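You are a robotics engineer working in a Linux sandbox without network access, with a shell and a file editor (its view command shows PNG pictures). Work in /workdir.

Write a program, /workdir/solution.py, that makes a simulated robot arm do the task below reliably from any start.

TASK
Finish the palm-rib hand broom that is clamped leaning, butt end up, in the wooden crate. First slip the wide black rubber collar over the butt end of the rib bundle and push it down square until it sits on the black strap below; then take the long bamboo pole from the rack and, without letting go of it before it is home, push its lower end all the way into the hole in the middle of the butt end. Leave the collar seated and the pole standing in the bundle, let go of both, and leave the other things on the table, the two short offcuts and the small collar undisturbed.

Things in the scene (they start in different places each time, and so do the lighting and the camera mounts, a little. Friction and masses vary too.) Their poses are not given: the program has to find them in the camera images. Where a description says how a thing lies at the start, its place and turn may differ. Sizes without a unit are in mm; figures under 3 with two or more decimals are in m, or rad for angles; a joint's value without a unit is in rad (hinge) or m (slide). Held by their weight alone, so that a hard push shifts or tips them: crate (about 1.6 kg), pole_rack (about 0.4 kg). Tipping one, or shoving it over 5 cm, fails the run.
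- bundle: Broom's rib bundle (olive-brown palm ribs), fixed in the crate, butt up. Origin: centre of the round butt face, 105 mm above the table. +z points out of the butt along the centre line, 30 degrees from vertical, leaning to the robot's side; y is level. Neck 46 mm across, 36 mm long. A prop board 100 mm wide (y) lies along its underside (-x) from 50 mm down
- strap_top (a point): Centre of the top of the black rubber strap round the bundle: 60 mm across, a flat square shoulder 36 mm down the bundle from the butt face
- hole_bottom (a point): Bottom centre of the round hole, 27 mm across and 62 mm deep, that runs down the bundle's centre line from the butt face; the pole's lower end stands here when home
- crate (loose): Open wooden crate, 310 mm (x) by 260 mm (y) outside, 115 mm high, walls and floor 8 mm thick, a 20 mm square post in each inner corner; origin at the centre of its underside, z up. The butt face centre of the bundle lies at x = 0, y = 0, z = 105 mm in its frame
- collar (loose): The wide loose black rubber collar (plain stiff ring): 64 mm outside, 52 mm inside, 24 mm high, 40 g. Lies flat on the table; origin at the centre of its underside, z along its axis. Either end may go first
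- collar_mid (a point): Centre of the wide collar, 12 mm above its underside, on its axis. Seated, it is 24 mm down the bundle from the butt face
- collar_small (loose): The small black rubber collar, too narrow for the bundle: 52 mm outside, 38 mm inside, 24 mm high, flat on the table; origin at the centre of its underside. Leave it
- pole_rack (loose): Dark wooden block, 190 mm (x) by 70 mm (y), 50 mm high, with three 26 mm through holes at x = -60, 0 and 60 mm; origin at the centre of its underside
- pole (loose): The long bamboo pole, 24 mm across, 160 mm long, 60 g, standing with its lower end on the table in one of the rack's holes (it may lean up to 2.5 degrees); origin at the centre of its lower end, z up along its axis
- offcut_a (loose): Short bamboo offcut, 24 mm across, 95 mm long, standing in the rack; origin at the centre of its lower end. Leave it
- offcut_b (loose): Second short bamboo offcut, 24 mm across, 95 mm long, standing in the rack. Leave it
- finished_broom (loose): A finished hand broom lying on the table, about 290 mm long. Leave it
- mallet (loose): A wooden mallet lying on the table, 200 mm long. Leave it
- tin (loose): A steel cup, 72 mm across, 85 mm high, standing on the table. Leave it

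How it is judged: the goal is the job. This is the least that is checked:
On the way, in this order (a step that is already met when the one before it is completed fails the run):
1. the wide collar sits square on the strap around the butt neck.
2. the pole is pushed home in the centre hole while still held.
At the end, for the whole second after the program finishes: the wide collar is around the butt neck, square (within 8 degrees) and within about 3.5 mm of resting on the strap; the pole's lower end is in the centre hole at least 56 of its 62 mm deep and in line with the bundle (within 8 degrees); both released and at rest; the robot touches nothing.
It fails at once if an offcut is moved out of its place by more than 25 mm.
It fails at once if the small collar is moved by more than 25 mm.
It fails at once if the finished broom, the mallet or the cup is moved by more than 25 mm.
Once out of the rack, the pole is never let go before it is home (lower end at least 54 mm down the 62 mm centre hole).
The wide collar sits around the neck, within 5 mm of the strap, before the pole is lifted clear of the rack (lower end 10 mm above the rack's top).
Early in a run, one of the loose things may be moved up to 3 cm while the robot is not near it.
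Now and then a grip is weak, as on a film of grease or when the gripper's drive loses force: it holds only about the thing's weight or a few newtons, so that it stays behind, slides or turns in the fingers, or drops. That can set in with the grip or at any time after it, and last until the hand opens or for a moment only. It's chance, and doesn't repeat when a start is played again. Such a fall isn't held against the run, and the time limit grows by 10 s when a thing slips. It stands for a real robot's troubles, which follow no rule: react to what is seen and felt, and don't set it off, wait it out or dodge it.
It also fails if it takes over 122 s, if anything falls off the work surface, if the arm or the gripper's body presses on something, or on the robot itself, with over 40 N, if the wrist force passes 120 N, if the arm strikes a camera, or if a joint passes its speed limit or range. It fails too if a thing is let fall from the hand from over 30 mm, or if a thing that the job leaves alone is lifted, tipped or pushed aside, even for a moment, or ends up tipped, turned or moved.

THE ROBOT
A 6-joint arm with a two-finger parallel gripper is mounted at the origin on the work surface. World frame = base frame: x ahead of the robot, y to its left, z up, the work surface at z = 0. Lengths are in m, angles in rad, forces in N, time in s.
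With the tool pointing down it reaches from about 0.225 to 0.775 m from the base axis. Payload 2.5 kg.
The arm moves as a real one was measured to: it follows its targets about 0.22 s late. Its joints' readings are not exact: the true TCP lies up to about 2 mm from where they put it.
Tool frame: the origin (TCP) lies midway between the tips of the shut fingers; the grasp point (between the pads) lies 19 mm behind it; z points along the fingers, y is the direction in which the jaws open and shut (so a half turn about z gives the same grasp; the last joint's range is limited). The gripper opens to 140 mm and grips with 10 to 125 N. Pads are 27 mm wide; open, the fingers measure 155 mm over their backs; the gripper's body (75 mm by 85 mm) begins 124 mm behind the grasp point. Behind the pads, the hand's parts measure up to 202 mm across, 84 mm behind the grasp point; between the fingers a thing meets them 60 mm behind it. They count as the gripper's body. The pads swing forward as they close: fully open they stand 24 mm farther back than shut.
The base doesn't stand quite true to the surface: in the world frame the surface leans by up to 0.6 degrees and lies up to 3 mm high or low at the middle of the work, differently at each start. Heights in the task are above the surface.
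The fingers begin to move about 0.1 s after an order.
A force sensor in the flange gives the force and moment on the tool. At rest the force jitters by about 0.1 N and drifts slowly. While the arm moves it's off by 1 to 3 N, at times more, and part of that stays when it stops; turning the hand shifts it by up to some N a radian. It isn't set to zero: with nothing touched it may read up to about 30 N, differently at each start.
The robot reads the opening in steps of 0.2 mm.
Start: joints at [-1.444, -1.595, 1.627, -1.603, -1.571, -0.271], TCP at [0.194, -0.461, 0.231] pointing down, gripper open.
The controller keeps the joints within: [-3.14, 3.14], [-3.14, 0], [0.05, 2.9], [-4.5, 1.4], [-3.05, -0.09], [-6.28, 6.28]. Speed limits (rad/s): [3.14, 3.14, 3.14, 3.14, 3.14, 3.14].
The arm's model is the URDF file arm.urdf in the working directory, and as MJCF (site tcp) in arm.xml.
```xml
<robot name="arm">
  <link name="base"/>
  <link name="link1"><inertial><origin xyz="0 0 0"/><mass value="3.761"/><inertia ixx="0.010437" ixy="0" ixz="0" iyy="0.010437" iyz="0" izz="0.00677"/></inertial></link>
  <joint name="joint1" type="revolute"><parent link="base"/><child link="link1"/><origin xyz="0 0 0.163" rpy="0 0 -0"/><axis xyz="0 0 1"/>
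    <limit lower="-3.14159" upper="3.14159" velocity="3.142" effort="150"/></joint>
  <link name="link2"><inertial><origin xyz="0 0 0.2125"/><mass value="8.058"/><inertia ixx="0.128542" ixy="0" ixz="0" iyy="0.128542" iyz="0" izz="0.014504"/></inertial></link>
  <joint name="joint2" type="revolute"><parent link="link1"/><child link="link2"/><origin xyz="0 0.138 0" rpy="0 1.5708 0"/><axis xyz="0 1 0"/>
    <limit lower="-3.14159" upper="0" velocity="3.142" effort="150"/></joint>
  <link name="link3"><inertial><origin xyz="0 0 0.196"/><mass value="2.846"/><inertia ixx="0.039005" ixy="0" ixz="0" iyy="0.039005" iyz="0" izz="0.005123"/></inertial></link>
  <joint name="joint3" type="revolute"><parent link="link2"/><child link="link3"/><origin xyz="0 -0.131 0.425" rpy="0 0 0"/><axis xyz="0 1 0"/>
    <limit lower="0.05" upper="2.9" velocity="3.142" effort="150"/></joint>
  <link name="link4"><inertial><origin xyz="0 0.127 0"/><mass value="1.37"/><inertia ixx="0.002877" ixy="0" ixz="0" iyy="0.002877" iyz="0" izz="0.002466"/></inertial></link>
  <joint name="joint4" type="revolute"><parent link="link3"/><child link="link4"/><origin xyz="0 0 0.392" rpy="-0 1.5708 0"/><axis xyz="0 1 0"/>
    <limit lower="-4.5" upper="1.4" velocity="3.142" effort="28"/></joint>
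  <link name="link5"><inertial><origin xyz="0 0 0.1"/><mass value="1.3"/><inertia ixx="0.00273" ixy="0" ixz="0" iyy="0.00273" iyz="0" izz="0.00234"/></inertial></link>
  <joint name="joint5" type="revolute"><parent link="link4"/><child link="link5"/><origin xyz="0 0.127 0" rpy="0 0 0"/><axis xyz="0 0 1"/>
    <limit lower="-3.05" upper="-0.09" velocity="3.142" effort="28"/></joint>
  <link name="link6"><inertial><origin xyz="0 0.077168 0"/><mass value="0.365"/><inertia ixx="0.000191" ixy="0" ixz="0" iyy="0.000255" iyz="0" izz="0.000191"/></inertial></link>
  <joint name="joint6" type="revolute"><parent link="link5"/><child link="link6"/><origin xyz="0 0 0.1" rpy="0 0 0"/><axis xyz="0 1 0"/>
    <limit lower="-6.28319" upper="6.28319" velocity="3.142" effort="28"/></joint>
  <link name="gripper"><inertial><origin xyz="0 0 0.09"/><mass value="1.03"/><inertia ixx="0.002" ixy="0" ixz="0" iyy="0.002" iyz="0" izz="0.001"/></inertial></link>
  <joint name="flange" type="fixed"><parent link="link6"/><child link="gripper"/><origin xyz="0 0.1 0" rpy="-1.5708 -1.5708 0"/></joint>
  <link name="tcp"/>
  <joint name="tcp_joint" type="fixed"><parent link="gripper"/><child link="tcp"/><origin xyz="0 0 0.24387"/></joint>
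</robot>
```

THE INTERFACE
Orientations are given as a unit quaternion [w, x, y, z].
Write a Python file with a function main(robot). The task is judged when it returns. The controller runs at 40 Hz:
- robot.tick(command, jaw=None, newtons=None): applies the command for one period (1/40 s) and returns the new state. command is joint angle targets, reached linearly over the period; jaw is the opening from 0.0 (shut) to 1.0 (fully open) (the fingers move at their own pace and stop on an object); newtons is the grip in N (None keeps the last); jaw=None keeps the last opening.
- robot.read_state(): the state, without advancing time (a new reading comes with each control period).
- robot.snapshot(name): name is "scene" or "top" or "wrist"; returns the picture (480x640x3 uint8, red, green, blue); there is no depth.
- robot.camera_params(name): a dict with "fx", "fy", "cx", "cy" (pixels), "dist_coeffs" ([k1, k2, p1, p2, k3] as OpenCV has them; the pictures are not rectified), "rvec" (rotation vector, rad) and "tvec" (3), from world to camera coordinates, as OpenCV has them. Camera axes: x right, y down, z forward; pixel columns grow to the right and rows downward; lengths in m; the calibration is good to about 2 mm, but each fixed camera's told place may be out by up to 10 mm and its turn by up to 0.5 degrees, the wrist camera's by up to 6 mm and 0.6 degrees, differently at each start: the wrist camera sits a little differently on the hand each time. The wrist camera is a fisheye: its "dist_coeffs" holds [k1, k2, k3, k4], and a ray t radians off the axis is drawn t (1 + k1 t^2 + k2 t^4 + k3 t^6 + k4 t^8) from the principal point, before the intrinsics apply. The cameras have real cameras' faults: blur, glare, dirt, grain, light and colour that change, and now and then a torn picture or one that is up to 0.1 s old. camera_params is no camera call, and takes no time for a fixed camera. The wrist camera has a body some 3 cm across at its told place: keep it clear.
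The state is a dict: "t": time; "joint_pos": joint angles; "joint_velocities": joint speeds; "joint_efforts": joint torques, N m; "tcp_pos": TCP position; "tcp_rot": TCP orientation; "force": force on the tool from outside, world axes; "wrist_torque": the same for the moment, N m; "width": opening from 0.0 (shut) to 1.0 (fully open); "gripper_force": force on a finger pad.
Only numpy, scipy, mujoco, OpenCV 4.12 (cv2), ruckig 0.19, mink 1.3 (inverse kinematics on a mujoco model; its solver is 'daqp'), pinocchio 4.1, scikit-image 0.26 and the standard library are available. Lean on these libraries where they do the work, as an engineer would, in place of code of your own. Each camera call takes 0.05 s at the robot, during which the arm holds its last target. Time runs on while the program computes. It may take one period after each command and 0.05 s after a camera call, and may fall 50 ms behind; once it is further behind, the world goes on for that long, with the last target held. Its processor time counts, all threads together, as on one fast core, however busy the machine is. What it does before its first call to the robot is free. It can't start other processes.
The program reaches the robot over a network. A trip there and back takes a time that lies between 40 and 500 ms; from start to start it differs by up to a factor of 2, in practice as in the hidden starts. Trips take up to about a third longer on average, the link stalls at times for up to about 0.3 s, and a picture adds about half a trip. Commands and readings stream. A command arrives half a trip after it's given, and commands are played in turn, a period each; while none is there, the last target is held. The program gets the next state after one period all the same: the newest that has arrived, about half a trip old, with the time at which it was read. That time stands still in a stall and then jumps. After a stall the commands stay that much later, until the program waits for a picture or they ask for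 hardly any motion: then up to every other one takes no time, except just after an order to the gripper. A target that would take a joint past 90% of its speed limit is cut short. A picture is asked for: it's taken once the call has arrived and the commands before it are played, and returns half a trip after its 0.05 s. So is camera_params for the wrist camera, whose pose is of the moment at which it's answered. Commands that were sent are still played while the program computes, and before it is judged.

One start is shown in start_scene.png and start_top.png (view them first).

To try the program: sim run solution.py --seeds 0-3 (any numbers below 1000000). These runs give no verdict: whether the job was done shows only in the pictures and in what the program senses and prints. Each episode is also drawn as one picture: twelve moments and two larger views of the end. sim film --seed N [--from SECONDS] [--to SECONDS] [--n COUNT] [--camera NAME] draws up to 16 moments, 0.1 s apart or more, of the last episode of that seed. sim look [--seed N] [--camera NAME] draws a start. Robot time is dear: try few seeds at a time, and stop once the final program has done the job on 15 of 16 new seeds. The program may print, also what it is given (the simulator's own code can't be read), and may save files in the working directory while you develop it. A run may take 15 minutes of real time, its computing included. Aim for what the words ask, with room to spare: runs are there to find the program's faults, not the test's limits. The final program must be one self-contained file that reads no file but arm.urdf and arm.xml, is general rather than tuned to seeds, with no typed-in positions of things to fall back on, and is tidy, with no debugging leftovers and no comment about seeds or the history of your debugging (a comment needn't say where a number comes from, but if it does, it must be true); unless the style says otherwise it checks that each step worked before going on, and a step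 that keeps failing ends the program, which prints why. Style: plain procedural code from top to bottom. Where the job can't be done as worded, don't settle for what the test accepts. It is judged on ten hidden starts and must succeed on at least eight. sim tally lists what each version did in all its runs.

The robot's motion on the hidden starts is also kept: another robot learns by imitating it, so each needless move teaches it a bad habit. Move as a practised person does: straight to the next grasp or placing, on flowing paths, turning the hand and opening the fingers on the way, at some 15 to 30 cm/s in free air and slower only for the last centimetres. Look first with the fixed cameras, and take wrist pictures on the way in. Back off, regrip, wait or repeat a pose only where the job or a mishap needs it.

```bash
cd /workdir; ls -la; cat arm.xml; sim --help; nproc
```

View /workdir/start_scene.png

View /workdir/start_top.png

```text
total 804
drwxr-xr-x  3 agent agent   4096 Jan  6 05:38 .
drwxr-xr-x 23 root  root    4096 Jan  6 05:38 ..
-rw-r--r--  1 agent agent   2854 Jan  1  1970 arm.urdf
-rw-r--r--  1 agent agent   1910 Jan  1  1970 arm.xml
drwxr-xr-x  2 agent agent   4096 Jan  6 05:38 pics
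-rw-r--r--  1 agent agent 420914 Jan  1  1970 start_scene.png
-rw-r--r--  1 agent agent 378932 Jan  1  1970 start_top.png
<mujoco model="arm">
  <compiler angle="radian" eulerseq="XYZ"/>
  <worldbody>
    <body name="link1" pos="0 0 0.163" euler="0 0 -0">
      <joint name="joint1" axis="0 0 1" range="-3.14159 3.14159" armature="2.92"/>
      <inertial pos="0 0 0" mass="3.761" fullinertia="0.010437 0.010437 0.00677 0 0 0"/>
      <body name="link2" pos="0 0.138 0" euler="0 1.5708 0">
        <joint name="joint2" axis="0 1 0" range="-3.14159 0" armature="2.93"/>
        <inertial pos="0 0 0.2125" mass="8.058" fullinertia="0.128542 0.128542 0.014504 0 0 0"/>
        <body name="link3" pos="0 -0.131 0.425" euler="0 0 0">
          <joint name="joint3" axis="0 1 0" range="0.05 2.9" armature="2.59"/>
          <inertial pos="0 0 0.196" mass="2.846" fullinertia="0.039005 0.039005 0.005123 0 0 0"/>
          <body name="link4" pos="0 0 0.392" euler="-0 1.5708 0">
            <joint name="joint4" axis="0 1 0" range="-4.5 1.4" armature="0.304"/>
            <inertial pos="0 0.127 0" mass="1.37" fullinertia="0.002877 0.002877 0.002466 0 0 0"/>
            <body name="link5" pos="0 0.127 0" euler="0 0 0">
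              <joint name="joint5" axis="0 0 1" range="-3.05 -0.09" armature="0.299"/>
              <inertial pos="0 0 0.1" mass="1.3" fullinertia="0.00273 0.00273 0.00234 0 0 0"/>
              <body name="link6" pos="0 0 0.1" euler="0 0 0">
                <joint name="joint6" axis="0 1 0" range="-6.28319 6.28319" armature="0.292"/>
                <inertial pos="0 0.077168 0" mass="0.365" fullinertia="0.000191 0.000255 0.000191 0 0 0"/>
                <body name="gripper" pos="0 0.1 0" euler="-1.5708 -1.5708 0">
                  <inertial pos="0 0 0.090" mass="1.03" diaginertia="0.002 0.002 0.001"/>
                  <site name="tcp" pos="0 0 0.24387"/>
                </body>
              </body>
            </body>
          </body>
        </body>
      </body>
    </body>
  </worldbody>
</mujoco>usage: sim [-h] {run,look,film,tally} ...

positional arguments:
  {run,look,film,tally}

options:
  -h, --help            show this help message and exit
4
```

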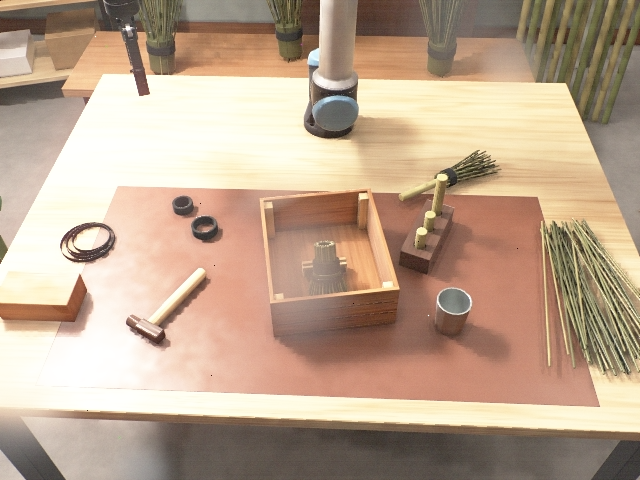

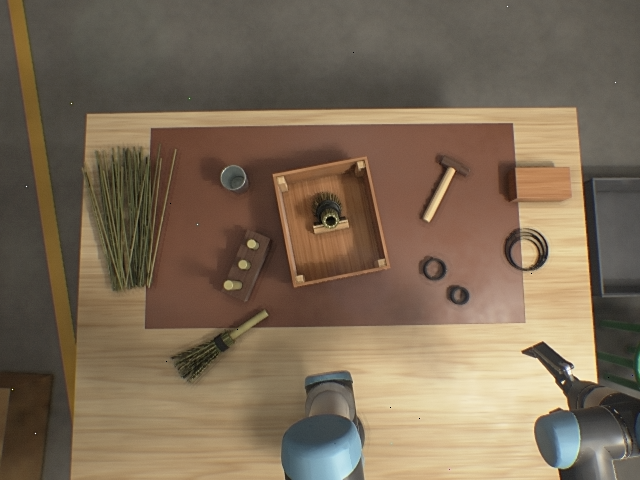

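```bash
cd /workdir; sim run --help; sim look --help; sim film --help; ls pics; for s in 1 2 3 4 5 6; do sim look --seed $s; done; ls pics; python -c "import matplotlib; print(1)"
```

```text
usage: sim run [-h] [--seeds SEEDS] [--film] program

positional arguments:
  program

options:
  -h, --help     show this help message and exit
  --seeds SEEDS
  --film
usage: sim look [-h] [--seed SEED] [--camera CAMERA]

options:
  -h, --help       show this help message and exit
  --seed SEED
  --camera CAMERA
usage: sim film [-h] [--seed SEED] [--from START] [--to STOP] [--n N]
                [--camera CAMERA]

options:
  -h, --help       show this help message and exit
  --seed SEED
  --from START
  --to STOP
  --n N
  --camera CAMERA
picture: /workdir/pics/look_1.png
picture: /workdir/pics/look_2.png
picture: /workdir/pics/look_3.png
picture: /workdir/pics/look_4.png
picture: /workdir/pics/look_5.png
picture: /workdir/pics/look_6.png
look_1.png
look_2.png
look_3.png
look_4.png
look_5.png
look_6.png
Traceback (most recent call last):
  File "<string>", line 1, in <module>
    import matplotlib; print(1)
    ^^^^^^^^^^^^^^^^^
ModuleNotFoundError: No module named 'matplotlib'
```

View /workdir/pics/look_1.png

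View /workdir/pics/look_2.png

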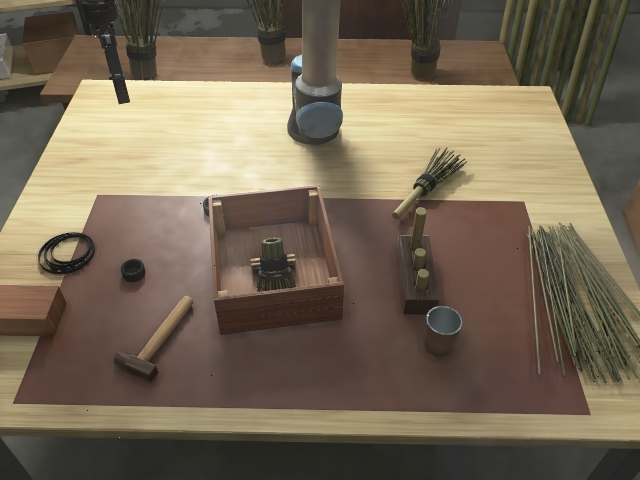

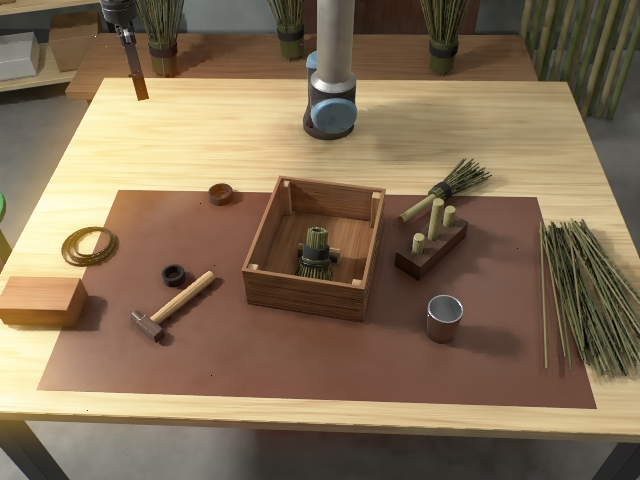

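```bash
cd /workdir; mkdir -p looks; for s in $(seq 0 11); do sim look --seed $s --camera top; done; sim look --seed 0 --camera wrist; ls pics
```

```text
picture: /workdir/pics/look_7.png
picture: /workdir/pics/look_8.png
picture: /workdir/pics/look_9.png
picture: /workdir/pics/look_10.png
picture: /workdir/pics/look_11.png
picture: /workdir/pics/look_12.png
picture: /workdir/pics/look_13.png
picture: /workdir/pics/look_14.png
picture: /workdir/pics/look_15.png
picture: /workdir/pics/look_16.png
picture: /workdir/pics/look_17.png
picture: /workdir/pics/look_18.png
picture: /workdir/pics/look_19.png
look_1.png
look_10.png
look_11.png
look_12.png
look_13.png
look_14.png
look_15.png
look_16.png
look_17.png
look_18.png
look_19.png
look_2.png
look_3.png
look_4.png
look_5.png
look_6.png
look_7.png
look_8.png
look_9.png
```

```bash
cd /workdir; python -c "
import cv2,numpy as np
I=[cv2.imread(f'pics/look_{i}.png')[90:400,90:570] for i in range(7,19)]
cv2.imwrite('looks/m.png',np.vstack([np.hstack(I[i:i+3]) for i in range(0,12,3)]))"
```

View /workdir/looks/m.png

View /workdir/pics/look_19.png

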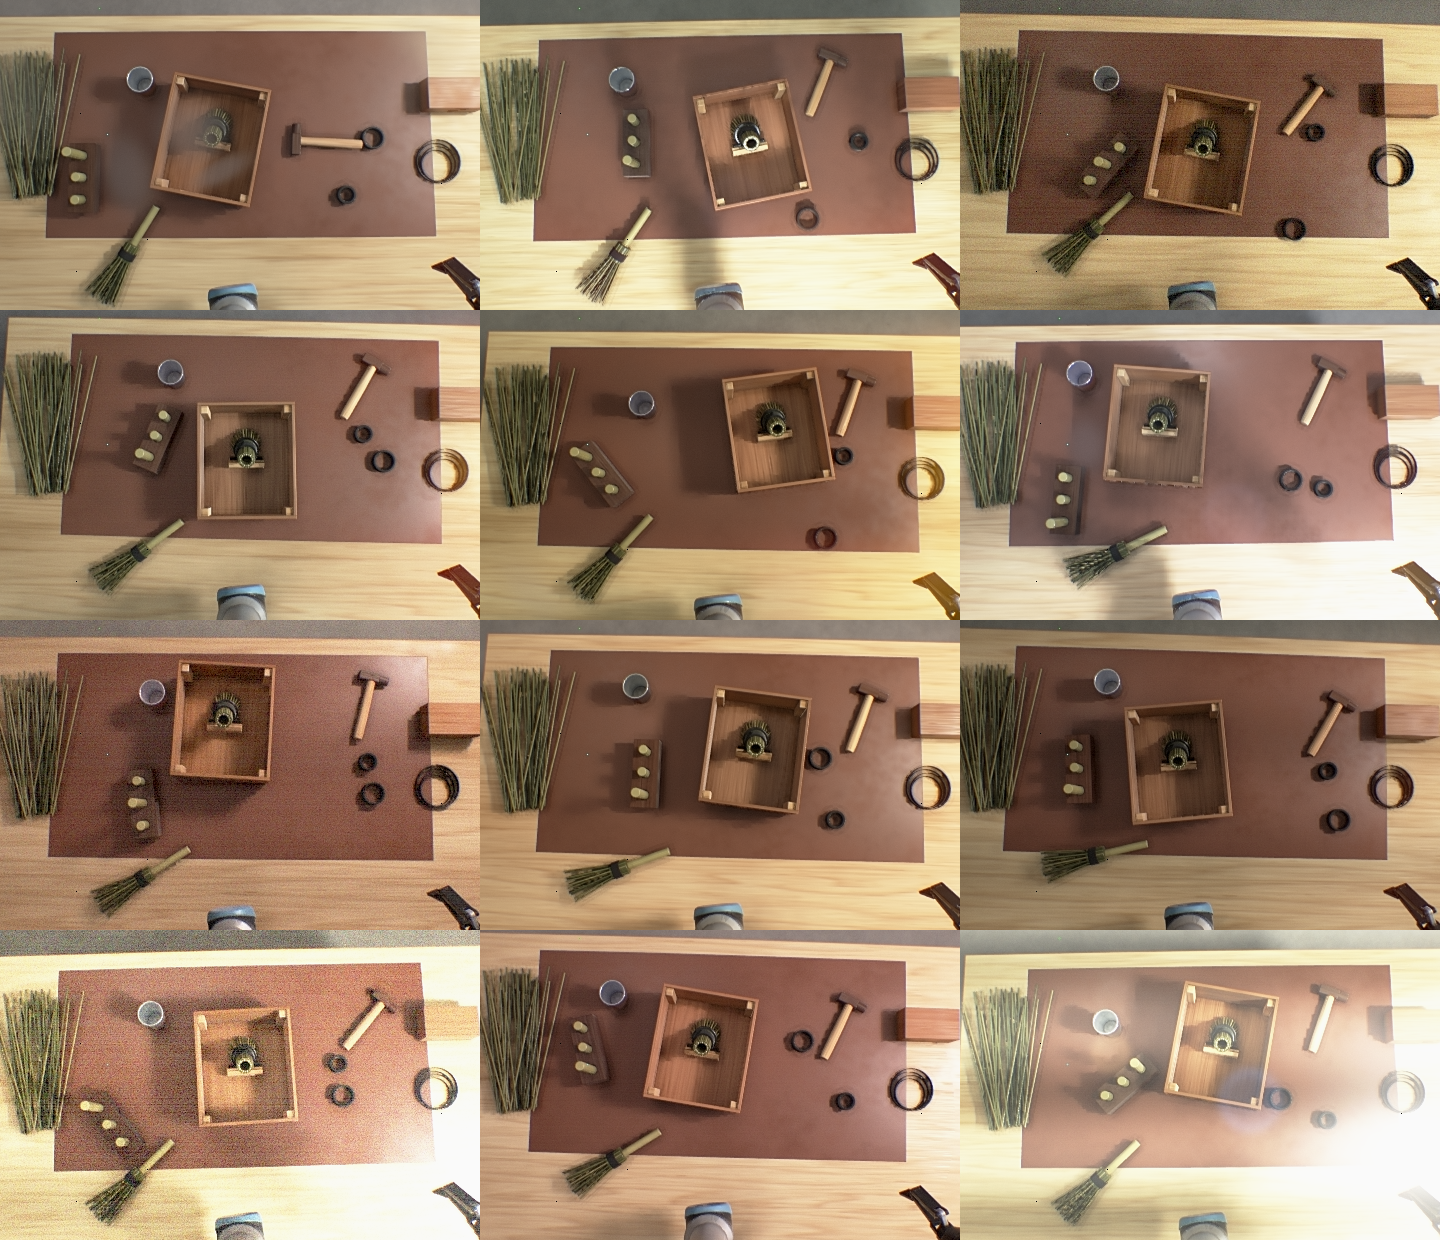

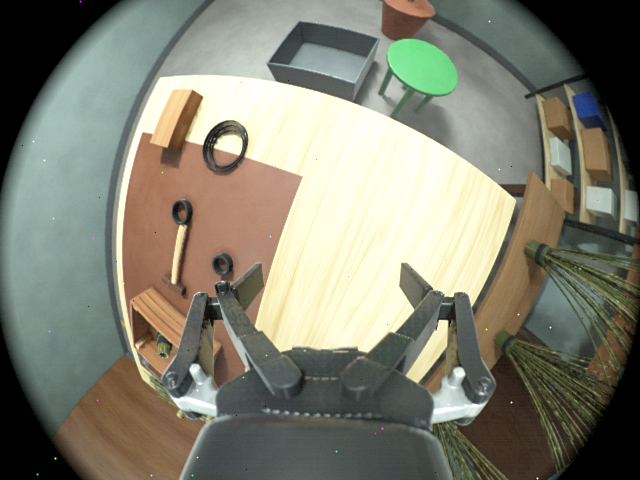

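```bash
cd /workdir; mkdir -p data; cat > probe0.py <<'E'
import pickle, numpy as np, time, os
def main(robot):
    d={}
    s=robot.read_state(); d['s']=s
    for n in ['top','scene','top','scene','top','wrist']:
        d.setdefault(n,[]).append(robot.snapshot(n)); print(n,robot.read_state()['t'])
        d[n+'_p']=robot.camera_params(n)
    print(robot.read_state())
    for n in ['top','scene','wrist']: print(d[n+'_p'])
    k='%08d'%(abs(d['top_p']['tvec'][0]*1e10)%1e8)
    print('KEY',k)
    pickle.dump(d,open('data/p_%s.pkl'%k,'wb'))
E
time sim run probe0.py --seeds 0-3; ls data; sim tally
```

```text
seed 0: ran (4.93 s)
  peaks (forces smoothed over 0.04 s; joint_speed as a share of its limit): {'wrist_N': 0.02, 'joint_speed': 0.0}
  printed:
    top 0.4
    scene 0.925
    top 1.45
    scene 2.0167
    top 2.575
    wrist 3.1333
    {'t': 3.475, 'joint_pos': array([-1.444296, -1.594512,  1.6272  , -1.6035  , -1.5708  , -0.271296]), 'joint_velocities': array([-0.00049594,  0.00026886,  0.00060677, -0.00042444, -0.00062566,
            0.00028932]), 'joint_efforts': array([-8.99445910e-02, -2.23510787e+01, -2.37274303e+01, -2.63951577e+00,
            2.34198709e-03, -1.20330385e-02]), 'tcp_pos': array([ 0.19370308, -0.46096289,  0.23120464]), 'tcp_rot': array([ 7.12896079e-06,  8.32882849e-01, -5.53449329e-01,  3.73675884e-06]), 'force': array([  7.05831326,  12.73110835, -21.38064463]), 'wrist_torque': array([ 0.4067037 , -0.02034791,  0.11076826]), 'gripper_force': 0.0, 'width': 1.0002142857142857}
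    {'fx': 431.4, 'fy': 430.9333333333333, 'cx': 329.1466666666667, 'cy': 240.1, 'dist_coeffs': array([-5.457e-02,  6.415e-02,  2.800e-04, -1.000e-05, -2.073e-02]), 'rvec': array([ 2.15599594, -2.1784982 ,  0.10742653]), 'tvec': array([0.01104845, 0.54954268, 1.17722981])}
    {'fx': 616.6666666666666, 'fy': 616.6666666666666, 'cx': 319.5, 'cy': 239.5, 'dist_coeffs': array([0., 0., 0., 0., 0.]), 'rvec': array([ 1.732157  ,  1.82779649, -0.71139919]), 'tvec': array([ 7.95759505e-05, -3.20194415e-01,  1.82132266e+00])}
    {'fx': 213.91, 'fy': 214.27, 'cx': 338.01, 'cy': 243.65, 'dist_coeffs': array([-0.01836, -0.00679,  0.00144, -0.0001 ]), 'rvec': array([-0.60901336,  3.01725793,  0.33816874]), 'tvec': array([-0.01002866,  0.45931791,  0.57107836])}
    KEY 10484496
seed 1: ran (5.48 s)
  peaks (forces smoothed over 0.04 s; joint_speed as a share of its limit): {'wrist_N': 0.02, 'joint_speed': 0.0}
  printed:
    top 0.425
    scene 1.05
    top 1.7
    scene 2.3667
    top 2.9917
    wrist 3.5917
    {'t': 3.9833, 'joint_pos': array([-1.444296, -1.5945  ,  1.6272  , -1.603512, -1.570788, -0.271296]), 'joint_velocities': array([ 3.65110746e-04, -2.61430585e-04,  1.45530799e-03,  9.14406910e-05,
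            9.77093480e-04, -9.25445069e-05]), 'joint_efforts': array([ 1.83103343e-01, -2.25736656e+01, -2.37178644e+01, -2.63217499e+00,
            1.39986884e-02, -1.47662172e-02]), 'tcp_pos': array([ 0.1937078 , -0.46096727,  0.23120006]), 'tcp_rot': array([ 3.20432378e-06,  8.32882849e-01, -5.53449329e-01,  8.27517534e-06]), 'force': array([  1.88836011, -11.94363256,  -5.36558792]), 'wrist_torque': array([0.03079163, 0.00408556, 0.00863204]), 'gripper_force': 0.0, 'width': 1.0002142857142857}
    {'fx': 431.4, 'fy': 430.9333333333333, 'cx': 329.1466666666667, 'cy': 240.1, 'dist_coeffs': array([-5.457e-02,  6.415e-02,  2.800e-04, -1.000e-05, -2.073e-02]), 'rvec': array([ 2.14410948, -2.18794315,  0.10863185]), 'tvec': array([0.03593287, 0.54039364, 1.1935895 ])}
    {'fx': 616.6666666666666, 'fy': 616.6666666666666, 'cx': 319.5, 'cy': 239.5, 'dist_coeffs': array([0., 0., 0., 0., 0.]), 'rvec': array([ 1.74440218,  1.78665851, -0.72202682]), 'tvec': array([-0.0204007 , -0.32897201,  1.79841465])}
    {'fx': 213.91, 'fy': 214.27, 'cx': 338.01, 'cy': 243.65, 'dist_coeffs': array([-0.01836, -0.00679,  0.00144, -0.0001 ]), 'rvec': array([-0.6090131 ,  3.01725786,  0.33816892]), 'tvec': array([-0.01002896,  0.45931814,  0.57107705])}
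    KEY 59328682
seed 2: ran (4.93 s)
  peaks (forces smoothed over 0.04 s; joint_speed as a share of its limit): {'wrist_N': 0.03, 'joint_speed': 0.0}
  printed:
    top 0.3667
    scene 0.9417
    top 1.4667
    scene 2.025
    top 2.575
    wrist 3.1167
    {'t': 3.4667, 'joint_pos': array([-1.444284, -1.5945  ,  1.627212, -1.603512, -1.570812, -0.271296]), 'joint_velocities': array([-5.65945657e-05,  2.91767434e-04, -6.28399155e-05,  1.95880596e-04,
           -2.58143908e-04,  6.17918374e-04]), 'joint_efforts': array([-1.50074867e-01, -2.23251054e+01, -2.37142986e+01, -2.63068117e+00,
            1.55075052e-02,  9.48034760e-04]), 'tcp_pos': array([ 0.1937046 , -0.46096174,  0.23119416]), 'tcp_rot': array([ 6.51520964e-06,  8.32886170e-01, -5.53444331e-01, -4.72625558e-06]), 'force': array([ -0.395678  ,  -4.82835246, -18.41228791]), 'wrist_torque': array([ 0.11507385, -0.27377068,  0.06776975]), 'gripper_force': 0.0, 'width': 1.0002142857142857}
    {'fx': 431.4, 'fy': 430.9333333333333, 'cx': 329.1466666666667, 'cy': 240.1, 'dist_coeffs': array([-5.457e-02,  6.415e-02,  2.800e-04, -1.000e-05, -2.073e-02]), 'rvec': array([ 2.18856729, -2.15622516,  0.13997361]), 'tvec': array([-0.0015582 ,  0.55291765,  1.1978951 ])}
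    {'fx': 616.6666666666666, 'fy': 616.6666666666666, 'cx': 319.5, 'cy': 239.5, 'dist_coeffs': array([0., 0., 0., 0., 0.]), 'rvec': array([ 1.74417382,  1.82640915, -0.73193107]), 'tvec': array([ 0.01440259, -0.34300028,  1.81866379])}
    {'fx': 213.91, 'fy': 214.27, 'cx': 338.01, 'cy': 243.65, 'dist_coeffs': array([-0.01836, -0.00679,  0.00144, -0.0001 ]), 'rvec': array([-0.609013  ,  3.01725798,  0.33816856]), 'tvec': array([-0.01002364,  0.45932169,  0.57107339])}
    KEY 15582028
seed 3: ran (4.21 s)
  peaks (forces smoothed over 0.04 s; joint_speed as a share of its limit): {'wrist_N': 0.02, 'joint_speed': 0.0}
  printed:
    top 0.3
    scene 0.75
    top 1.175
    scene 1.6167
    top 2.0667
    wrist 2.5
    {'t': 2.7833, 'joint_pos': array([-1.444296, -1.594488,  1.6272  , -1.6035  , -1.5708  , -0.271296]), 'joint_velocities': array([-5.92234495e-04, -1.01284758e-03, -6.18880179e-04,  1.07237611e-03,
           -6.79013050e-05, -2.88071657e-04]), 'joint_efforts': array([-2.49235189e-01, -2.25353243e+01, -2.37166552e+01, -2.65459380e+00,
           -1.35805650e-02, -5.48257428e-03]), 'tcp_pos': array([ 0.19370329, -0.46096451,  0.23119308]), 'tcp_rot': array([-1.94787223e-06,  8.32882849e-01, -5.53449329e-01, -4.11251517e-06]), 'force': array([5.86737965, 0.13355736, 0.55179904]), 'wrist_torque': array([-0.00700209, -0.07689227,  0.05469285]), 'gripper_force': 0.0, 'width': 1.0002142857142857}
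    {'fx': 431.4, 'fy': 430.9333333333333, 'cx': 329.1466666666667, 'cy': 240.1, 'dist_coeffs': array([-5.457e-02,  6.415e-02,  2.800e-04, -1.000e-05, -2.073e-02]), 'rvec': array([ 2.1971301 , -2.14671742,  0.08437958]), 'tvec': array([0.01678511, 0.52662391, 1.20742109])}
    {'fx': 616.6666666666666, 'fy': 616.6666666666666, 'cx': 319.5, 'cy': 239.5, 'dist_coeffs': array([0., 0., 0., 0., 0.]), 'rvec': array([ 1.75248374,  1.8307062 , -0.72193012]), 'tvec': array([ 0.01945139, -0.35048838,  1.81442352])}
    {'fx': 213.91, 'fy': 214.27, 'cx': 338.01, 'cy': 243.65, 'dist_coeffs': array([-0.01836, -0.00679,  0.00144, -0.0001 ]), 'rvec': array([-0.60901329,  3.01725783,  0.33816883]), 'tvec': array([-0.01002687,  0.45931872,  0.5710781 ])}
    KEY 67851116
4 run
p_10484496.pkl
p_15582028.pkl
p_59328682.pkl
p_67851116.pkl
version 1, probe0.py: 4 runs, on seeds 0-3; peak wrist force 0 N, highest fall 0 mm, largest shift of a thing to be left alone 0 mm
The program as it stands hasn't run.

real	0m10.800s
user	0m0.033s
sys	0m0.010s
```

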